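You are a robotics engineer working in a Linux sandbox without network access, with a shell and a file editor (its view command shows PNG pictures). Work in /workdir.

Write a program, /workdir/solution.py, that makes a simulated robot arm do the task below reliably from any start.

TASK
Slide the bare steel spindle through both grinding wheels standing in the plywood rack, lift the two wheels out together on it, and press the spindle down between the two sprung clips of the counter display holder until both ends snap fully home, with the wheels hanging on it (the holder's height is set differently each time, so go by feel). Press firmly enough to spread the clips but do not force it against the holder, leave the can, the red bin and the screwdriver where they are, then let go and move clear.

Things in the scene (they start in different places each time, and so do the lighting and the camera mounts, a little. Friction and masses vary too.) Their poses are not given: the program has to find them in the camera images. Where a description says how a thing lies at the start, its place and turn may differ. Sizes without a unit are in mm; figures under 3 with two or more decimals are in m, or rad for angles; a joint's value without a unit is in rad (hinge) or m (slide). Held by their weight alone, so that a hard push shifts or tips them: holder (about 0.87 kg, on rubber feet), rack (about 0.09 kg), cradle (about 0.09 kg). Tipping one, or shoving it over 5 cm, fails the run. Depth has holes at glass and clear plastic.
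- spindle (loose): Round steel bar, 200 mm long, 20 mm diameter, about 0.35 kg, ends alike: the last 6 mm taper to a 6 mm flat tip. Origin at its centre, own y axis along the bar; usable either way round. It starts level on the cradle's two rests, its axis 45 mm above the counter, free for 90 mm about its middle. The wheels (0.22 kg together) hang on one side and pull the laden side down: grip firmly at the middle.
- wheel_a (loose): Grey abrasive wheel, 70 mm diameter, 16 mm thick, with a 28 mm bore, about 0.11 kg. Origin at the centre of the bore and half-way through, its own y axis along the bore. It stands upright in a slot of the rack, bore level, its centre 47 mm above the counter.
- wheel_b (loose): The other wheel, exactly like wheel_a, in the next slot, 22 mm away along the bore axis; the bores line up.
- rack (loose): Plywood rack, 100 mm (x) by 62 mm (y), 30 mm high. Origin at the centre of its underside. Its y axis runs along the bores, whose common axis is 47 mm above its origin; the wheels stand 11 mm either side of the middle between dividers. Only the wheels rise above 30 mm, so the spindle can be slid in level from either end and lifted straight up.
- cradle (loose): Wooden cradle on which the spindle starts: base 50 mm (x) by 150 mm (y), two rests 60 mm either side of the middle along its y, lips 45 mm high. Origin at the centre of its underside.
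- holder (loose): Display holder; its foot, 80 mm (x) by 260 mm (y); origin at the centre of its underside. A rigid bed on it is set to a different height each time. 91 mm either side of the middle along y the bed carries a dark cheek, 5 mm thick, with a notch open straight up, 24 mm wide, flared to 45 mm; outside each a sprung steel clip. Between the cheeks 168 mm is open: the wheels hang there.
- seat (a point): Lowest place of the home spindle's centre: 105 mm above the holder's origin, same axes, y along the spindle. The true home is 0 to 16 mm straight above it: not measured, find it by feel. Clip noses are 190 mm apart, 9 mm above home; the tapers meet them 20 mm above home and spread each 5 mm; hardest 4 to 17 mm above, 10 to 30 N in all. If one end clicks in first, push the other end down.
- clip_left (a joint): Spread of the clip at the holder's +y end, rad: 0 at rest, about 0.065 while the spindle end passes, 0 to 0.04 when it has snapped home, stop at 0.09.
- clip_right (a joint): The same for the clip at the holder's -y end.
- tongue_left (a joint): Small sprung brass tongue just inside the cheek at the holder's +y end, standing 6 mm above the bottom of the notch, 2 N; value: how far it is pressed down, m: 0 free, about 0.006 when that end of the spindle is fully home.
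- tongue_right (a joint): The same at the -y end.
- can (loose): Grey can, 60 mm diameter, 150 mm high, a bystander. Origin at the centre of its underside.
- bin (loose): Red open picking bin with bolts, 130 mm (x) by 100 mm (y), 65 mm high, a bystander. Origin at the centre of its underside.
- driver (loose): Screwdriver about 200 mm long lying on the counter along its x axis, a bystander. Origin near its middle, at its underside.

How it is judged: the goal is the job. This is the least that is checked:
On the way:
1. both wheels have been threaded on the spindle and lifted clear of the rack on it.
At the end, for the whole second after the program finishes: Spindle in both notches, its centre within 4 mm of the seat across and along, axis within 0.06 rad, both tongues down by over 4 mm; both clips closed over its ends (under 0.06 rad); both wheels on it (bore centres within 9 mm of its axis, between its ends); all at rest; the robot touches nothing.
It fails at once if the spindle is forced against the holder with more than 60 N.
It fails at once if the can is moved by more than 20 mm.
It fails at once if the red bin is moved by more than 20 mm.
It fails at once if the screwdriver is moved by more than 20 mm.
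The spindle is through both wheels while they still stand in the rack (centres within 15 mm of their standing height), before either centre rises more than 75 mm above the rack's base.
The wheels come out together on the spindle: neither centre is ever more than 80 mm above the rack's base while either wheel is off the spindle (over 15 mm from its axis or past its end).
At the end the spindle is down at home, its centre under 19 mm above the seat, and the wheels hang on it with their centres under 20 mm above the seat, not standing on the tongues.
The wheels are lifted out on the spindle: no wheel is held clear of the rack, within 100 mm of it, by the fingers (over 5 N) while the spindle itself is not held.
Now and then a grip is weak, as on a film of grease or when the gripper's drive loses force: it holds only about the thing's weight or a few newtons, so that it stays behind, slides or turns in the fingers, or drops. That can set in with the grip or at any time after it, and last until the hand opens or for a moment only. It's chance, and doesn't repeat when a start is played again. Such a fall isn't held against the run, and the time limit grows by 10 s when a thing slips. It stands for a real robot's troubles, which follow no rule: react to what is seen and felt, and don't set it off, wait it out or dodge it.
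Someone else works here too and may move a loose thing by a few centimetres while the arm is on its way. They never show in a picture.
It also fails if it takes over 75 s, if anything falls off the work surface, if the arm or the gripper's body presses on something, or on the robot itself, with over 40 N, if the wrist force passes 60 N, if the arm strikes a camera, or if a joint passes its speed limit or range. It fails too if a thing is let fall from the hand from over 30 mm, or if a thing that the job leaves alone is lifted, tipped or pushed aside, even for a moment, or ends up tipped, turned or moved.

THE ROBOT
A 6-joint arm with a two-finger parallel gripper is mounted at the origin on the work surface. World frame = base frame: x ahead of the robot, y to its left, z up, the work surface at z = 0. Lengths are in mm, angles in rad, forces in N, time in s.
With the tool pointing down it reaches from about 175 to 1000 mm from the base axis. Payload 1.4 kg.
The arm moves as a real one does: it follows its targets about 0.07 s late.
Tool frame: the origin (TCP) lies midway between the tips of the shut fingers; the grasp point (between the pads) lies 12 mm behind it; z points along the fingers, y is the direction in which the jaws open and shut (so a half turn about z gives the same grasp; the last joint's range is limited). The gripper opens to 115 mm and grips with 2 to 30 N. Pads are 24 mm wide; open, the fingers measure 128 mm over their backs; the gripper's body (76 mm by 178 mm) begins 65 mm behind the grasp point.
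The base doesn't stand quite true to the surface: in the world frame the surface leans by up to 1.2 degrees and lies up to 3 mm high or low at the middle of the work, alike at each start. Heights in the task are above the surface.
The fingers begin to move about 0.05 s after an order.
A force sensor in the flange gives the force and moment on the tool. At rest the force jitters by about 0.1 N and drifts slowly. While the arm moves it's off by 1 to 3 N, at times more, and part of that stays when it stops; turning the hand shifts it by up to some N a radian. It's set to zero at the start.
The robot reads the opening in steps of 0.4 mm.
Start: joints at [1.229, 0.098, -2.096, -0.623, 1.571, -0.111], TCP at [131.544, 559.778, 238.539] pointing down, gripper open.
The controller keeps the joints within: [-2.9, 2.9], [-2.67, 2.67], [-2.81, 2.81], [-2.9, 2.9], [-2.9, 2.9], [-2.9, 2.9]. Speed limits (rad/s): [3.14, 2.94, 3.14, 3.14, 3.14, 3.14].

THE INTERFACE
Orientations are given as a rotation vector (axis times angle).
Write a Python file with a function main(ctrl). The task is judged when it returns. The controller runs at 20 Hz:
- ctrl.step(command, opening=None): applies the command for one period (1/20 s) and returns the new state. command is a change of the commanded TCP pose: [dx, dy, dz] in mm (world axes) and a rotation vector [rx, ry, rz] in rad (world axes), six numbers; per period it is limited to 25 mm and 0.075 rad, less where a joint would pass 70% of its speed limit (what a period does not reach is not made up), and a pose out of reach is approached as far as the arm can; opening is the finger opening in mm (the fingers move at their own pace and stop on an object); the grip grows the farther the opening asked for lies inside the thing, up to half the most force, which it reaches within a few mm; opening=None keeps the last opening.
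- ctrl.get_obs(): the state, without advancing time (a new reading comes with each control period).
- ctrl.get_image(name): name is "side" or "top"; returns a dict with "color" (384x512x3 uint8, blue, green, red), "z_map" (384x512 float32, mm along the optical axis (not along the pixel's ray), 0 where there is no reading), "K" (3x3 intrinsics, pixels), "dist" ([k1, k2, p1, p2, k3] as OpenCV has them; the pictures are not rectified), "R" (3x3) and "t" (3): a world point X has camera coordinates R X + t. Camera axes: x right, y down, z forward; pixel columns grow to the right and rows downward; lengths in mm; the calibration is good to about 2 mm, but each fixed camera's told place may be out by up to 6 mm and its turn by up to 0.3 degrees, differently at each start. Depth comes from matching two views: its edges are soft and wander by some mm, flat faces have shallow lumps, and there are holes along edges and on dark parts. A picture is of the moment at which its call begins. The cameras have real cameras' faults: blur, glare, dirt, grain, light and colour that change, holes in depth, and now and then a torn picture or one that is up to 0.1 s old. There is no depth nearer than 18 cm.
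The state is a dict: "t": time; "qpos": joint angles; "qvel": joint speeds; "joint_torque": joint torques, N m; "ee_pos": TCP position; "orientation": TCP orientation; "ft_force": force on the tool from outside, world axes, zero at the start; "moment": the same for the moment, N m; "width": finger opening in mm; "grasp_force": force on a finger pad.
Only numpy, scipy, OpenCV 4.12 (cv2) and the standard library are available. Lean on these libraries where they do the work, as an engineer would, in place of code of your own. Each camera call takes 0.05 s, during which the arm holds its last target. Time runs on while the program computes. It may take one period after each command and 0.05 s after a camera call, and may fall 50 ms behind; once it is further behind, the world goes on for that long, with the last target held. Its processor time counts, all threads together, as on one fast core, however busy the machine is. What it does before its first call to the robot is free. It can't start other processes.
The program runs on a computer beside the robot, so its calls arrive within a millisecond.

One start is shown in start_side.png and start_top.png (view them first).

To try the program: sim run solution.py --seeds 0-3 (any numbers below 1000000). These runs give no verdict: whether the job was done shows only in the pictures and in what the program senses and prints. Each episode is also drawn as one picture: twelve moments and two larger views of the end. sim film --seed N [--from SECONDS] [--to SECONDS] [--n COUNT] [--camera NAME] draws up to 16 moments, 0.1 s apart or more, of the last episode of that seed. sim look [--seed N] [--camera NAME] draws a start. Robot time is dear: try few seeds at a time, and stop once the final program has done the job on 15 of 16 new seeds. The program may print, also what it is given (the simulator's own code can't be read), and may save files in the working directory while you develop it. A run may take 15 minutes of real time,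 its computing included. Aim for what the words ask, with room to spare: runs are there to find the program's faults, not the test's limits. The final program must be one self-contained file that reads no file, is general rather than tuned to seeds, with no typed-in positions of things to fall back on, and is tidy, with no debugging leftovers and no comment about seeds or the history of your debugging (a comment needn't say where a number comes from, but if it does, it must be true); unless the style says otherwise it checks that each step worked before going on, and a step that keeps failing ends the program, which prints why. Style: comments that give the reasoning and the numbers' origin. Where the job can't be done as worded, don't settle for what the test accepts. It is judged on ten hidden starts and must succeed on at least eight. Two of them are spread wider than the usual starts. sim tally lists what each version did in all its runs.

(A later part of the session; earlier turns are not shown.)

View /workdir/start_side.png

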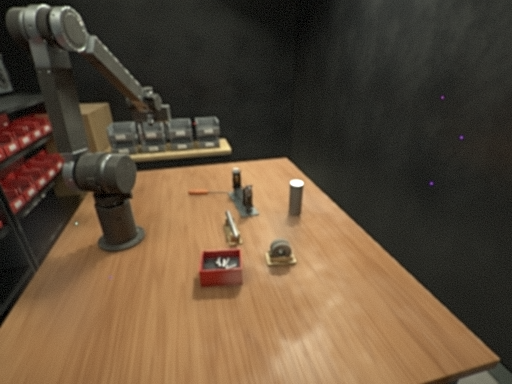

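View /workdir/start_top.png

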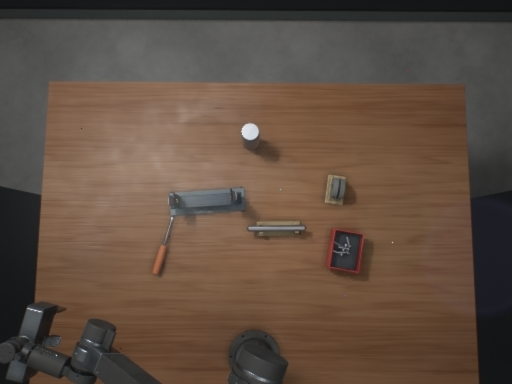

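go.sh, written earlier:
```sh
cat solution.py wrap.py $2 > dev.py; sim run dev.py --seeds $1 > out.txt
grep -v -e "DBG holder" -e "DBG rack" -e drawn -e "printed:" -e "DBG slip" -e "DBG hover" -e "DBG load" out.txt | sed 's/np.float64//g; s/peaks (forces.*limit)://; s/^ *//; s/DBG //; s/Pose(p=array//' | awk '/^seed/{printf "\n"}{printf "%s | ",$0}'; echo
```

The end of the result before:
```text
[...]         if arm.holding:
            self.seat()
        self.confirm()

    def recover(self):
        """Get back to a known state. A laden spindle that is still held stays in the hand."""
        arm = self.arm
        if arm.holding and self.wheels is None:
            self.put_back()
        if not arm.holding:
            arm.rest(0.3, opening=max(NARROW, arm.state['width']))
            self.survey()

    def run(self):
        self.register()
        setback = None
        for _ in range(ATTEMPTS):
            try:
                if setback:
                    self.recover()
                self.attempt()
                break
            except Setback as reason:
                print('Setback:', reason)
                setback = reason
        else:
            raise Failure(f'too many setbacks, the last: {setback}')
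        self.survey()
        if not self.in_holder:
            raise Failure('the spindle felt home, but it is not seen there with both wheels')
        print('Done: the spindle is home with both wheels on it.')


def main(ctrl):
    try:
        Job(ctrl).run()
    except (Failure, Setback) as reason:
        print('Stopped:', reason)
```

View /workdir/pics/film_96_104.png

```bash
cd /workdir; sed -n 296,710p solution.py
```

```bash
cd /workdir; cat wrap.py go.sh t5.py; grep -n DBG dbg_version.py; sim tally | tail -20
```

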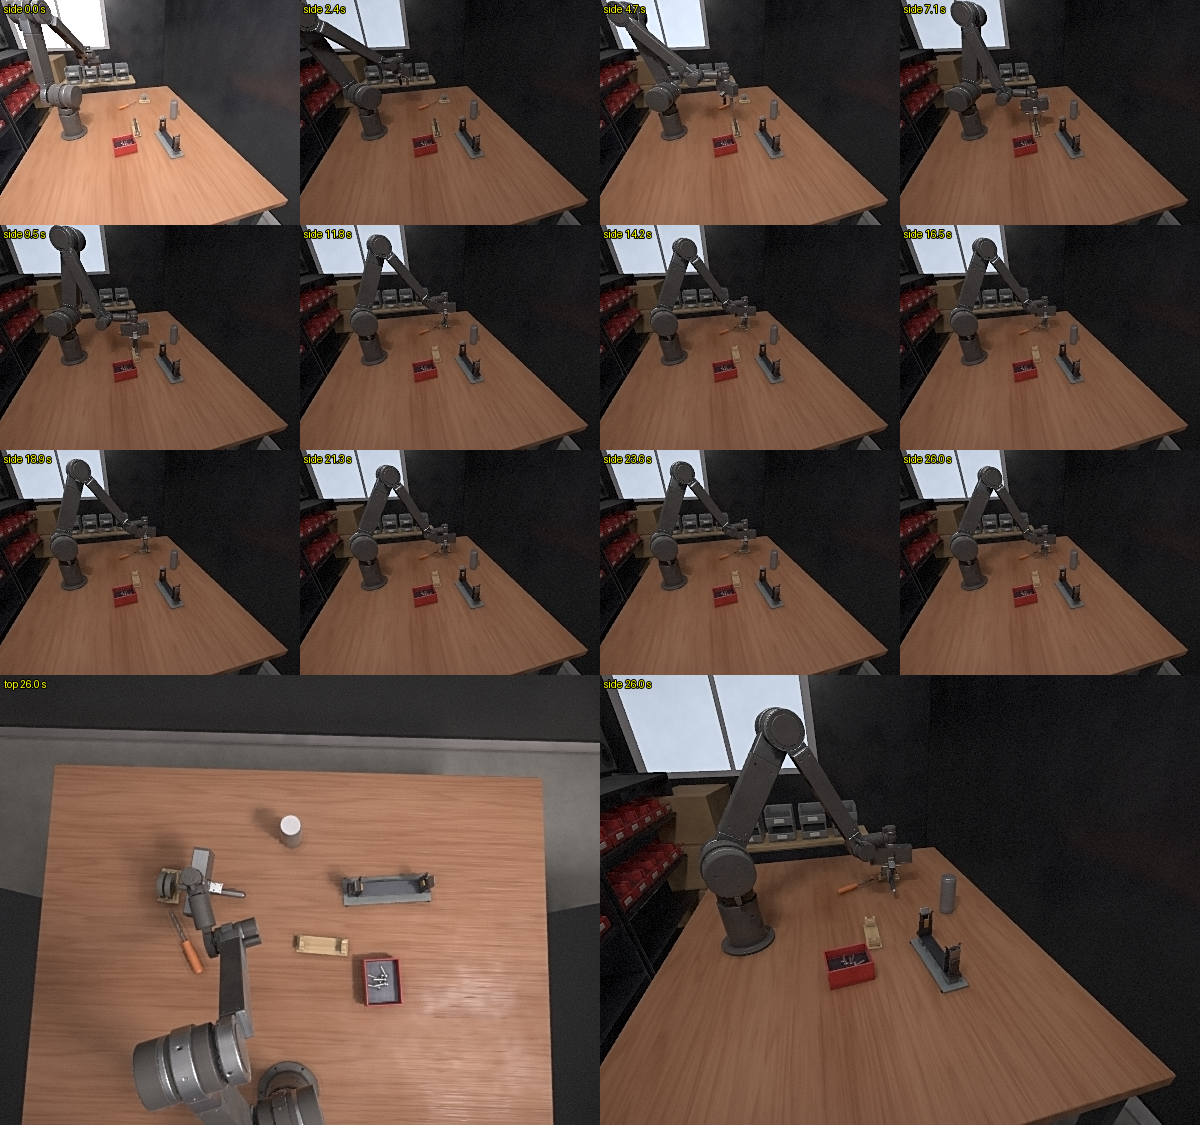

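```text
        def misfit(x):
            # Each material's greyness is free, and so is a slope in the background, for glare.
            layers = self.cover(model, pose(x), pixels[use], x[3])
            bare = 1 - layers.sum(0)
            basis = np.c_[layers.T, bare, bare[:, None] * (pixels[use] - lo)]
            levels = np.linalg.lstsq(basis, grey[use], rcond=None)[0]
            return np.r_[basis @ levels - grey[use], springs * x]

        x = np.zeros(4)
        for _ in range(2):
            inside = self.cover(model, pose(x), pixels).sum(0) > 0.5
            other_grey_things = (grey > 0.65) & ~(z < 6) & ~grow(inside, 3)
            use = grow(inside, 4) & ~grow(other_grey_things, 5) & ~hidden
            outline = grow(inside, 1) & ~inside
            if ignore:
                wanted = self.cover([ignore], pose(x), pixels, 2.0)[0] < 0.5
                use, outline = use & wanted, outline & wanted
            if (use & outline).sum() < 12:
                return guess, 0.0
            x = least_squares(misfit, x, lambda x: approx_fprime(x, misfit, 0.05), loss='soft_l1',
                              f_scale=0.15, x_scale=[5, 5, 5, 0.5], ftol=1e-3, max_nfev=12).x
        return pose(x), use[outline].mean()

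    def holder(self, near):
        """The holder's pose, from the outline of its foot, and the share of that outline in view."""
        rough = search(self.plates(), foot_template, near)
        return self.fit(HOLDER, rough, POSTS) if rough else (None, 0.0)

    def rack(self, near):
        """The same for the rack. Its turn comes from the dark gap between the wheels, which survives glare."""
        rough = search(self.heights, rack_template, near)
        if rough is None:
            return None, 0.0
        pose = self.fit(RACK, rough)[0]
        angles = np.linspace(-1, 1, 21)
        arcs = np.array([[x, 35 * np.sin(a), BORE_Z + 35 * np.cos(a)] for x in (-9, 0, 9) for a in angles])
        trials = [Pose(pose.moved(x).p, pose.yaw + turn)
                  for x in np.arange(-3.0, 3.1) for turn in np.radians(np.arange(-10.0, 10.1))]
        pixels = self.camera.project(np.vstack([trial.place(arcs) for trial in trials]))
        one, gap, other = map_coordinates(self.brightness, pixels.T[::-1]).reshape(len(trials), 3, -1).mean(2).T
        return self.fit(RACK, trials[np.argmax(one + other - 2 * gap)], turn_free=False)

    def crest(self, pose, ceiling):
        """Stations along a spindle's pose, and the height over that axis of the axis of a bar seen there.

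        Left out are the tapers and the surroundings of whatever is above ceiling, where depth is smeared.
        Smoothing also lowers a bar this thin: its highest points were measured 1.5 mm short of its top."""
        p = pose.local(self.cloud)
        p = p[(abs(p[..., 1]) < 6) & ~grow(p[..., 2] > ceiling, 3)]
        stations = np.arange(-84.0, 85.0, 8.0)
        groups = [p[abs(p[:, 0] - x) < 4, 2] for x in stations]
        tops = np.array([group.max() if len(group) > 2 else np.nan for group in groups])
        return stations[np.isfinite(tops)], tops[np.isfinite(tops)] - (RADIUS - 1.5)

    def level(self, pose, ceiling, reach, doubt):
        """Correct a spindle's height (by up to reach, expected within doubt) and its slope from its crest.

        Returns the pose, the stations that lie on the bar and those at which a wheel stands over it."""
        x, z = self.crest(pose, ceiling)
        rise, slope = (a.reshape(-1, 1) for a in np.meshgrid(np.arange(-reach, reach + 1), np.arange(-60, 61) / 100))
        over = z - rise - slope * x
        # Things may stand over the bar, but a point seen below it speaks against the bar being there.
        # Where the picture leaves it open, the pose stays as it was.
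        score = (np.exp(-(over / 3) ** 2) - 0.5 * (over < -8)).sum(1, keepdims=True)
        best = np.argmax(score - 4 * abs(slope) - abs(rise) / doubt)
        seen = pose.moved(z=rise[best, 0])._replace(pitch=pose.pitch + np.arctan(slope[best, 0]))
        # A wheel's top is 21 to 29 mm over the bar's, and reads lower near its faces.
        return seen, x[abs(over[best]) < 4], x[(over[best] > 9) & (over[best] < 34)]

    def spindle(self, near=None):
        """Find the spindle where it lies, at any slope. Returns its pose (or None) and the wheels' stations."""
        pose = search(self.ridges(), ridge_template, near)
        if pose is None:
            return None, []
        pose = pose.at(TALLEST / 2)
        for ceiling, reach in ((TALLEST / 2, 75), (55, 10)):
            pose, bar, wheels = self.level(pose, ceiling, reach, doubt=reach)
            if len(bar) < (4 if near else 8) or pose.p[2] < RADIUS / 2:
                return None, []
            pose = self.fit(SPINDLE, pose)[0]
        # Only the tips tell its place along the axis, and they have other backgrounds than the middle.
        tips = self.fit(SPINDLE, pose, ignore=[box((-76, 76), (-30, 30), (-10, 10))], turn_free=False)[0]
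        pose = pose.moved(pose.local(tips.p)[0])
        # On the cradle its height and slope are known better than they can be seen.
        if abs(pose.p[2] - CRADLE_Z) < 4 and abs(pose.pitch) < 0.05 and len(wheels) < 4:
            pose = Pose(pose.at(CRADLE_Z).p, pose.yaw)
        return pose, wheels


# ---------------------------------------------------------------------------------------------- motion

def beyond(value, noise):
    return value - np.clip(value, -noise, noise)


class Arm:
    """Moves the hand: origin at the grasp point, z up, y the way the jaws open."""
    TOOL = Rotation.from_euler('x', np.pi)

    def __init__(self, ctrl, lean):
        self.ctrl = ctrl
        self.lean = Rotation.from_rotvec(lean)
        self.offset = np.zeros(3)      # where the camera sees the hand, less where the robot says it is
        self.holding = False
        self.state = ctrl.get_obs()
        self.sent = self.state['ee_pos'].copy(), Rotation.from_rotvec(self.state['orientation'])
        self.target = self.pose()

    def pose(self):
        rotation = self.lean.inv() * Rotation.from_rotvec(self.state['orientation']) * self.TOOL
        yaw, dip, _ = rotation.as_euler('ZYX')
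        joints = self.state['qpos']
        yaw += 2 * np.pi * round((joints[0] - joints[5] - yaw) / (2 * np.pi))    # counted on past half a turn
        tip = self.lean.inv().apply(self.state['ee_pos'] - MAP_MIDDLE) + MAP_MIDDLE + self.offset
        return Pose(tip + rotation.apply(TIP * UP), yaw, -dip)

    def wrench(self):
        """Force and moment (N m) on the hand, along its level axes."""
        return Rotation.from_euler('z', -self.target.yaw).apply([self.state['ft_force'], self.state['moment']])

    def step(self, target, opening=None):
        tip = self.lean.apply(target.place(-TIP * UP) - self.offset - MAP_MIDDLE) + MAP_MIDDLE
        rotation = self.lean * target.rotation * self.TOOL
        change = np.r_[tip - self.sent[0], (rotation * self.sent[1].inv()).as_rotvec()]
        self.state = self.ctrl.step(change, opening)
        self.sent, self.target = (tip, rotation), target
        if self.holding and self.state['width'] < RADIUS:
            self.holding = False
            raise Setback('the spindle left the fingers')

    def rest(self, seconds, opening=None):
        """Hold still; returns the mean wrench over the later half of the time."""
        readings = []
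        for _ in range(round(seconds / PERIOD)):
            self.step(self.target, opening)
            readings.append(self.wrench())
        return np.mean(readings[len(readings) // 2:], axis=0)

    def move(self, *poses, speed=420.0, accel=1100.0, opening=None, until=None):
        """Move through poses with the corners rounded. Returns False if until() stopped it on the way.

        Peak rates (speed, and 1.3 rad/s) stay under what the controller passes on, so no command is lost."""
        points = np.array([[*pose.p, pose.yaw, pose.pitch] for pose in (self.target, *poses)])
        legs = np.diff(points, axis=0)
        way, angle = np.linalg.norm(legs[:, :3], axis=1), np.linalg.norm(legs[:, 3:], axis=1)
        times = np.max([1.5 * way / speed, np.sqrt(6 * way / accel), 1.5 * angle / 1.3, np.sqrt(1.5 * angle)], axis=0)
        times = times.clip(PERIOD)
        starts = np.r_[0, np.cumsum(times[:-1] - 0.3 * np.minimum(times[:-1], times[1:]))]
        for tick in range(1, int((starts[-1] + times[-1]) / PERIOD) + 2):
            u = ((tick * PERIOD - starts) / times).clip(0, 1)
            x = points[0] + u * u * (3 - 2 * u) @ legs
            self.step(Pose(x[:3], x[3], x[4]), opening)
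            if until and until():
                return False
        return True

    def force_beyond(self, limit):
        """A test for until: has the force changed by more than limit since now?"""
        start = self.state['ft_force'].copy()
        return lambda: np.linalg.norm(self.state['ft_force'] - start) > limit

    def descend(self, pose):
        """Go down to a pose that should be free; 5 N is more than the sensor's error in motion."""
        start = self.target
        if self.move(pose, speed=160, accel=600, until=self.force_beyond(5)):
            return
        if self.pose().p[2] < pose.p[2] + 3:    # touched down all but at the goal: stay just clear
            self.move(pose.at(self.pose().p[2] + 1.5))
            return
        self.move(start)
        raise Setback('something is in the way below the hand')

    def travel(self, pose, height, opening=None):
        """Up, across at a height that clears everything, and down."""
        height = max(height, pose.p[2])
        up = [self.target.at(height)] if self.target.p[2] < height - 1 else []
        down = [pose] if pose.p[2] < height - 1 else []
        if not self.move(*up, pose.at(height), *down, opening=opening, until=self.force_beyond(12)):
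            self.move(self.target.at(max(height, self.target.p[2])), speed=150)
            raise Setback('the hand met something on its way')

    @staticmethod
    def first_joint(place):
        """Joint 1 for a place of the hand; by the start pose the hand is 64 mm left of the arm's plane."""
        return np.arctan2(place[1], place[0]) - np.arcsin(64 / max(np.hypot(*place[:2]), 175))

    @staticmethod
    def reachable(pose, yaw):
        """The pose, either way round, with the least turn from yaw that keeps joint 6 off its stops.

        With the hand pointing down, joint 6 is joint 1 less the hand's heading."""
        joint, pose = Arm.first_joint(pose.p), pose.facing(yaw)
        return pose if abs(joint - pose.yaw) < 2.65 else pose.facing(joint)

    def press(self, free, force, floor, speed, steer_along=False, yield_across=False):
        """Push down until the force over `free` is reached or the hand is at floor; returns height and force.

        The arm bends sideways under load, so the hand is held to its place. With yield_across it follows
        forces across the spindle instead; with steer_along it draws away from an end that lands first."""
        level = Rotation.from_euler('z', self.target.yaw)
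        place = level.inv().apply(self.pose().p)[:2]
        recent = deque([np.zeros((2, 3))] * 3, maxlen=3)
        while True:
            recent.append(self.wrench() - free)
            push, now = recent[-1][0, 2], level.inv().apply(self.pose().p)
            # The arm gives by about 0.5 mm per N, so the target runs ahead of the hand, but never by 30 mm.
            if push > force or now[2] < floor or self.target.p[2] < floor - 30:
                return now[2] + 0.04 * push, push    # a hard stop was measured to give 0.04 mm per N
            (along, across, up), moment = np.mean(recent, axis=0)
            sideways = 0.3 * (place - now[:2])
            # Slowing as the force grows keeps the overshoot from the arm's lag to a few N.
            down = np.interp(push, [0, force], [speed, 9.0]) * PERIOD
            if yield_across:
                sideways[1] = 0.17 * beyond(across, 0.3)    # 0.3 N: the noise left in the mean
            if steer_along:
                # A ramp pushes the end inwards, but hardly if friction is high; the twist on the pads tells
                # which end it is in any case. About 1 N on one end turns the spindle in the fingers, so
                # the descent all but waits while the hand draws away.
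                twist = moment[1] + SENSOR_ARM * along
                touching = up > 0.6 or abs(moment[1]) > 0.04
                lead = touching * beyond(along + twist / SENSOR_ARM, 0.4)
                sideways[0] = np.clip(0.25 * lead, -0.35, 0.35)
                down *= np.interp(abs(lead), [0, 0.4], [1, 0.15])
            self.step(self.target._replace(p=self.target.p + level.apply([*sideways.clip(-0.8, 0.8), -down])))

    def release(self, centred=None):
        """Take the load off the arm, so that it does not spring, and open just enough to come away.

        If a pose is given, the hand first slides along the spindle until it is abreast of that."""
        self.holding = False
        self.move(self.target._replace(p=self.pose().p))
        for _ in range(12 if centred else 0):
            error = centred.local(self.pose().p)[0]
            self.step(self.target.moved(np.clip(-0.25 * error, -0.5, 0.5)))
        self.rest(0.3, opening=NARROW)


# ---------------------------------------------------------------------------------------------- the job

class Fixture:
    """The rack or the holder: it stands on the counter, and someone may move it."""

    def __init__(self, name, measure):
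        self.name, self.measure = name, measure
        self.pose = None
        self.doubted = False    # last seen away from its pose, but not well enough to take the new one

    def locate(self, view):
        """Measure it again. Returns whether its pose can now be relied on.

        A view in which much of it is hidden is less exact, and only serves to confirm the known pose."""
        seen, share = self.measure(view, self.pose)
        if share < (0.15 if self.pose else 0.5):
            return False
        self.doubted = self.pose is not None and not self.pose.agrees(seen, 5)
        if self.pose is None or share > 0.93 or self.doubted and share > 0.8:
            self.pose, self.doubted = seen.facing(np.pi / 2), False
        return not self.doubted


class Job:
    def __init__(self, ctrl):
        self.ctrl = ctrl
        shots = self.shoot('top', 5)
        self.camera = Camera(shots)
        # Each camera's turn is a little out, so the counter's lean is taken from both.
        self.arm = Arm(ctrl, (self.camera.lean + Camera(self.shoot('side', 2)).lean) / 2)
        view = View(self.camera, shots)
        self.heights = view.heights
        self.holder = Fixture('holder', View.holder)
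        self.rack = Fixture('rack', View.rack)
        for fixture in (self.holder, self.rack):
            if not fixture.locate(view):
                raise Failure(f'the {fixture.name} was not found')
        self.spindle = self.cradle = view.spindle()[0]    # where it was last seen lying, and its first place
        if self.spindle is None:
            raise Failure('the spindle was not found')
        self.wheels = None    # their middle along the spindle's x axis; None while the spindle is bare
        self.grip = None      # the spindle's pose in the hand
        self.grip_unsure = False    # whether its slope there needs measuring
        self.load = None      # the wrench on the hand when it has lifted the wheels
        self.in_holder = False
        bed = self.holder.pose.local(view.points)
        bed = bed[(abs(bed[:, :2]) < [60, 12]).all(1), 2]
        # Good to about 2 mm: a guide to where to slow down and a check on what is felt.
        self.home = np.clip(np.median(bed) + HOME_OVER_BED, *HOME_RANGE)

    # ---- seeing

    def shoot(self, camera, count):
        return [self.ctrl.get_image(camera) for _ in range(count)]

    def look(self, settle=0.25):
        """Let the arm settle, take a view, and keep the map of obstacles up to date."""
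        self.arm.rest(settle)
        view = View(self.camera, self.shoot('top', 4))
        self.arm.state = self.ctrl.get_obs()
        fresh = np.isfinite(view.heights) & away_from(self.arm.pose())
        self.heights = np.where(fresh, view.heights, self.heights)
        return view

    def look_from(self, distance, bearing, height):
        """Take the hand aside, to a place given from the robot's base, and look."""
        place = np.array([distance * np.cos(bearing), distance * np.sin(bearing), height])
        joint = self.arm.first_joint(place)
        pitch = -self.grip.pitch if self.arm.holding else 0.0
        self.arm.travel(Pose(place, np.clip(self.arm.target.yaw, joint - 2.6, joint + 2.6), pitch), height)
        return self.look()

    def look_clear(self, fixture, height):
        """Measure a fixture with the hand 280 mm to its right: the forearm then hides none of it."""
        x, y, _ = fixture.pose.p
        if not fixture.locate(self.look_from(np.hypot(x, y), np.arctan2(y, x) - 280 / np.hypot(x, y), height)):
            raise Setback(f'the {fixture.name} is not to be seen')

    def approach(self, fixture, above, height):
        """Go to the pose above() and make sure there that the fixture has not been moved meanwhile."""
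        self.arm.travel(above(), height)
        view = self.look()
        if not fixture.locate(view):
            self.look_clear(fixture, height)
            self.arm.travel(above(), height)
            return self.look()
        if not above().agrees(self.arm.target, 3):
            self.arm.move(above())
            return self.look()
        return view

    def register(self):
        """Measure the camera's offset on the gripper's body.

        It is held under the camera, where no side face shows, and across the forearm, so both ends show."""
        arm = self.arm
        below = -self.camera.t @ self.camera.R
        for x, enough in ((below[0], 0.6), (below[0] - 70, 0.35)):    # nearer the base there is less clutter
            arm.travel(Pose(np.array([x, below[1], TRAVEL_Z]), 0.1), TRAVEL_Z, OPEN)
            view = self.look(0.3)
            hand = arm.pose()
            top = hand.local(view.points) - BODY_TOP * UP
            top = top[(abs(top) < [13, 76, 16]).all(1) & (abs(top[:, 1]) > 40), 2]
            if len(top) < 30:
                continue
            seen, share = view.fit(BODY, hand.moved(z=np.median(top)), turn_free=False)
            # The camera's stated errors add up to about 15 mm here.
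            if share > enough and seen.agrees(hand, 18):
                # Lumps in the depth can exceed the 3 mm by which the counter may lie high or low.
                arm.offset = np.clip(seen.p - hand.p, [-18, -18, -3], [18, 18, 3])
                arm.target = arm.target._replace(p=arm.target.p + arm.offset)
                return
        raise Failure('the gripper was not recognised in the top camera')

    def survey(self):
        """Look at the whole scene, with the hand drawn back beside the base, and see how things lie."""
        view = self.look_from(330, np.copysign(1.0, self.arm.target.p[1]), LADEN_Z)
        view.heights[~away_from(self.arm.pose())] = np.nan    # the fingers smear into false ridges
        self.holder.locate(view)
        # Between the holder's posts the spindle makes no ridge of its own, so that place is tried first.
        self.spindle, bar, wheels = view.level(self.holder.pose.at(self.home + 10), 60, 20, doubt=20)
        ends = self.spindle.place([[-90, 0, 0], [90, 0, 0]])[:, 2] - self.home
        in_holder = len(bar) >= 8 and ends.min() > -6 and ends.max() < 27
        if not in_holder:
            self.spindle, wheels = view.spindle()
        if self.spindle is None:
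            raise Failure('the spindle is lost')
        # Two wheels cover 32 mm of the spindle, so at least four of the stations 8 mm apart.
        self.wheels = np.mean(wheels) if len(wheels) >= 4 else None
        self.in_holder = in_holder and self.wheels is not None
        self.rack.locate(view)
        p = self.rack.pose.local(view.points)
        rims = [(abs(p - [x, 0, BORE_Z + 30]) < [7, 20, 12]).all(1).sum() for x in (-11, 11)]
        if self.wheels is None and min(rims) < 10:    # a standing wheel's top covers some 40 pixels
            raise Failure('the wheels are neither both on the spindle nor both in the rack')

    def held(self):
        """Where the spindle is if it has not slipped."""
        hand = self.arm.pose()
        return Pose(hand.place(self.grip.p), hand.yaw, hand.pitch + self.grip.pitch)

    def hand_for(self, spindle):
        """The hand's pose that puts the spindle at the given one."""
        return spindle._replace(pitch=spindle.pitch - self.grip.pitch).moved(*-self.grip.p)

    def slipped(self, view):
        """See whether the spindle has sunk or turned in the fingers, and note its new pose if so."""
        x, z = view.crest(self.held(), 55)
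        ends = [z[side * x > 50] for side in (-1, 1) if self.wheels is None or side * self.wheels < 0]
        # A well-held spindle reads from 2 mm low to 6 high. Lesser slips, and hidden ones, are left to touch.
        if all(-5 < np.median(end) < 7.5 for end in ends if len(end) >= 3):
            return False
        self.measure_grip(view)
        return True

    def measure_grip(self, view):
        """Take the spindle's height and slope in the hand from a view; it can only have sunk a few mm."""
        seen, bar, _ = view.level(self.held(), 55, 12, doubt=2.5)
        if len(bar) >= 3:
            hand = self.arm.pose()
            self.grip = Pose(hand.local(seen.p) * [1, 0, 1], 0.0, seen.pitch - hand.pitch)

    def room(self, side):
        """Clearance of the spindle and the hand when threading along the rack's x axis (1) or against it."""
        def distance(height, behind, half_width):
            tall = cv2.medianBlur((self.heights > height).astype(np.uint8), 3)
            p = self.rack.pose.local(np.insert(np.argwhere(tall) * CELL + MAP_MIN, 2, 0, axis=1))
            p = p[np.hypot(p[:, 0], p[:, 1]) > 65]    # not the rack itself
            x = -side * p[:, 0]
            gaps = np.hypot(np.maximum(-x, x - behind).clip(0), (abs(p[:, 1]) - half_width).clip(0))
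            return gaps.min(initial=np.inf)
        # The fingertips pass 35 mm above the counter, the gripper's body 112 mm.
        return min(distance(27, ENTRY + 100, RADIUS), distance(27, ENTRY + 12, 20), distance(100, ENTRY + 55, 89))

    def plan_entry(self, yaw):
        """Choose how to thread, for a hand now at yaw: along the rack's x axis (1) or against it, the
        hand's heading there, and the end of the spindle (1 or -1) that goes first."""
        # Given room, come from the right: there the forearm does not hide the rack.
```

```text

import pickle as _pk, time as _time, sys as _sys, os as _os
class _Log:
    def __init__(s,c): s.c=c;s.log=[];s.id=_time.time_ns()//1000%1000000;s.n=0;s.sh=[]
    def tag(s):
        f=_sys._getframe(2);n=[]
        while f:
            if isinstance(f.f_locals.get('self'),(Job,Arm)):n.append(f.f_code.co_name)
            f=f.f_back
        return '/'.join(n[::-1][1:-1])
    def flush(s):
        if s.sh:
            _pk.dump((s.sh,s.c.get_obs()),open(f'data/r_{s.id}_{s.n:02d}.pk','wb'));s.n+=1;s.sh=[]
    def step(s,cmd,op=None):
        s.flush();t=s.tag();o=s.c.step(cmd,_inject(s,t,op));s.log.append((t,o,op));return o
    def get_obs(s): return s.c.get_obs()
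    def get_image(s,n):
        i=s.c.get_image(n)
        if n=='top': s.sh.append(i)
        return i
def _inject(s,t,op): return op
_main=main
def main(ctrl):
    l=_Log(ctrl);print('ID',l.id)
    try:_main(l)
    finally:
        l.flush();_pk.dump(l.log,open(f'data/r_{l.id}_log.pk','wb'))
cat solution.py wrap.py $2 > dev.py; sim run dev.py --seeds $1 > out.txt
grep -v -e "DBG holder" -e "DBG rack" -e drawn -e "printed:" -e "DBG slip" -e "DBG hover" -e "DBG load" -e "DBG wheels" out.txt | sed 's/np.float64//g; s/peaks (forces.*limit)://; s/^ *//; s/DBG //; s/Pose(p=array//' | awk '/^seed/{printf "\n"}{printf "%s | ",$0}'; echo
import pickle,glob,sys
from solution import *
from t1 import draw
np.set_printoptions(precision=2,suppress=True,linewidth=200)
L=lambda f:pickle.load(open(f,'rb'))
def frames(ID): return [L(f) for f in sorted(glob.glob(f'data/r_{ID}_[0-9]*.pk'))]
def crop(sh,cam,p,r=60,S=3):
    o=(cam.project(np.array([p],float))[0]-r).astype(int).clip(0)
    col=np.mean([i['color'] for i in sh],0);col=np.pad(col,((0,200),(0,200),(0,0)))[o[1]:o[1]+2*r,o[0]:o[0]+2*r]
    return cv2.resize(np.clip(col/np.percentile(col,99)*255,0,255).astype(np.uint8),None,fx=S,fy=S,interpolation=cv2.INTER_CUBIC),o
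if __name__=='__main__':
  rows=[]
  for ID in sys.argv[1:]:
    F=frames(ID);cam=Camera(F[0][0]);r=[crop(sh,cam,o['ee_pos'])[0] for sh,o in F[2:]]
    while len(r)%5: r.append(r[0]*0)
    rows+=[np.hstack(r[i:i+5]) for i in range(0,len(r),5)]
  cv2.imwrite('a.png',np.vstack(rows))
530:        print('DBG recentred', centred and centred.local(self.pose().p).round(1))
549:        print('DBG', self.name, round(share, 2), self.pose and seen and (self.pose.local(seen.p).round(1), round(seen.facing(self.pose.yaw).yaw - self.pose.yaw, 3)))
646:                print('DBG reg', arm.offset.round(1), round(share, 2), round(self.home, 1))
661:        print('DBG survey', self.spindle, wheels, in_holder, len(bar), ends.round())
670:        print('DBG rims', rims)
687:        print('DBG slip?', [np.median(e).round(1) for e in ends if len(e)])
749:            print('DBG hover', seen and self.spindle.local(seen.p).round(1))
796:            print('DBG room', round(self.room(1)), round(self.room(-1)), way, side, self.grip.p.round(1))
815:            print('DBG snag', push, self.held().local(self.rack.pose.p))
827:        print('DBG wheels', self.wheels, (self.load - bare).round(3).ravel())
865:        print('DBG tilt', spindle.pitch, self.grip)
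886:        print('DBG load', change.round(3).ravel())
904:        print('DBG meet', round(height - home, 1), round(force, 1), self.holder.pose.facing(heading).local(self.held().p).round(1), 'world y', round(self.holder.pose.p[1]), round((self.held().p - self.holder.pose.p)[1], 1))
916:        print('DBG press', round(height - home, 1), round(force), self.holder.pose.facing(heading).local(self.held().p).round(1))
944:            print('DBG felt', np.round(np.array(heights) - home, 1))
versions 1-15: 59 runs
version 16, dev.py: 1 runs, on seeds 33; peak wrist force 31 N, highest fall 1 mm, largest shift of a thing to be left alone 1 mm
version 17, dev.py: 1 runs, on seeds 34; peak wrist force 31 N, highest fall 1 mm, largest shift of a thing to be left alone 0 mm
version 18, dev.py: 2 runs, on seeds 35-36; peak wrist force 31 N, highest fall 140 mm, largest shift of a thing to be left alone 31 mm
version 19, dev.py: 2 runs, on seeds 37-38; peak wrist force 33 N, highest fall 120 mm, largest shift of a thing to be left alone 1 mm
version 20, dev.py: 2 runs, on seeds 39-40; peak wrist force 30 N, highest fall 54 mm, largest shift of a thing to be left alone 3 mm
version 21, dev.py: 1 runs, on seeds 41; peak wrist force 31 N, highest fall 29 mm, largest shift of a thing to be left alone 0 mm
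version 22, dev.py: 1 runs, on seeds 35; peak wrist force 32 N, highest fall 140 mm, largest shift of a thing to be left alone 1 mm
version 23, dev.py: 1 runs, on seeds 32; peak wrist force 33 N, highest fall 1 mm, largest shift of a thing to be left alone 0 mm
version 24, dev.py: 1 runs, on seeds 41; peak wrist force 30 N, highest fall 29 mm, largest shift of a thing to be left alone 0 mm
version 25, dev.py: 1 runs, on seeds 42; peak wrist force 34 N, highest fall 5 mm, largest shift of a thing to be left alone 2 mm
version 26, dev.py: 8 runs, on seeds 32,43-49; peak wrist force 33 N, highest fall 1 mm, largest shift of a thing to be left alone 2 mm
version 27, solution.py as it stands: 16 runs, on seeds 100-115; peak wrist force 33 N, highest fall 1 mm, largest shift of a thing to be left alone 5 mm
```

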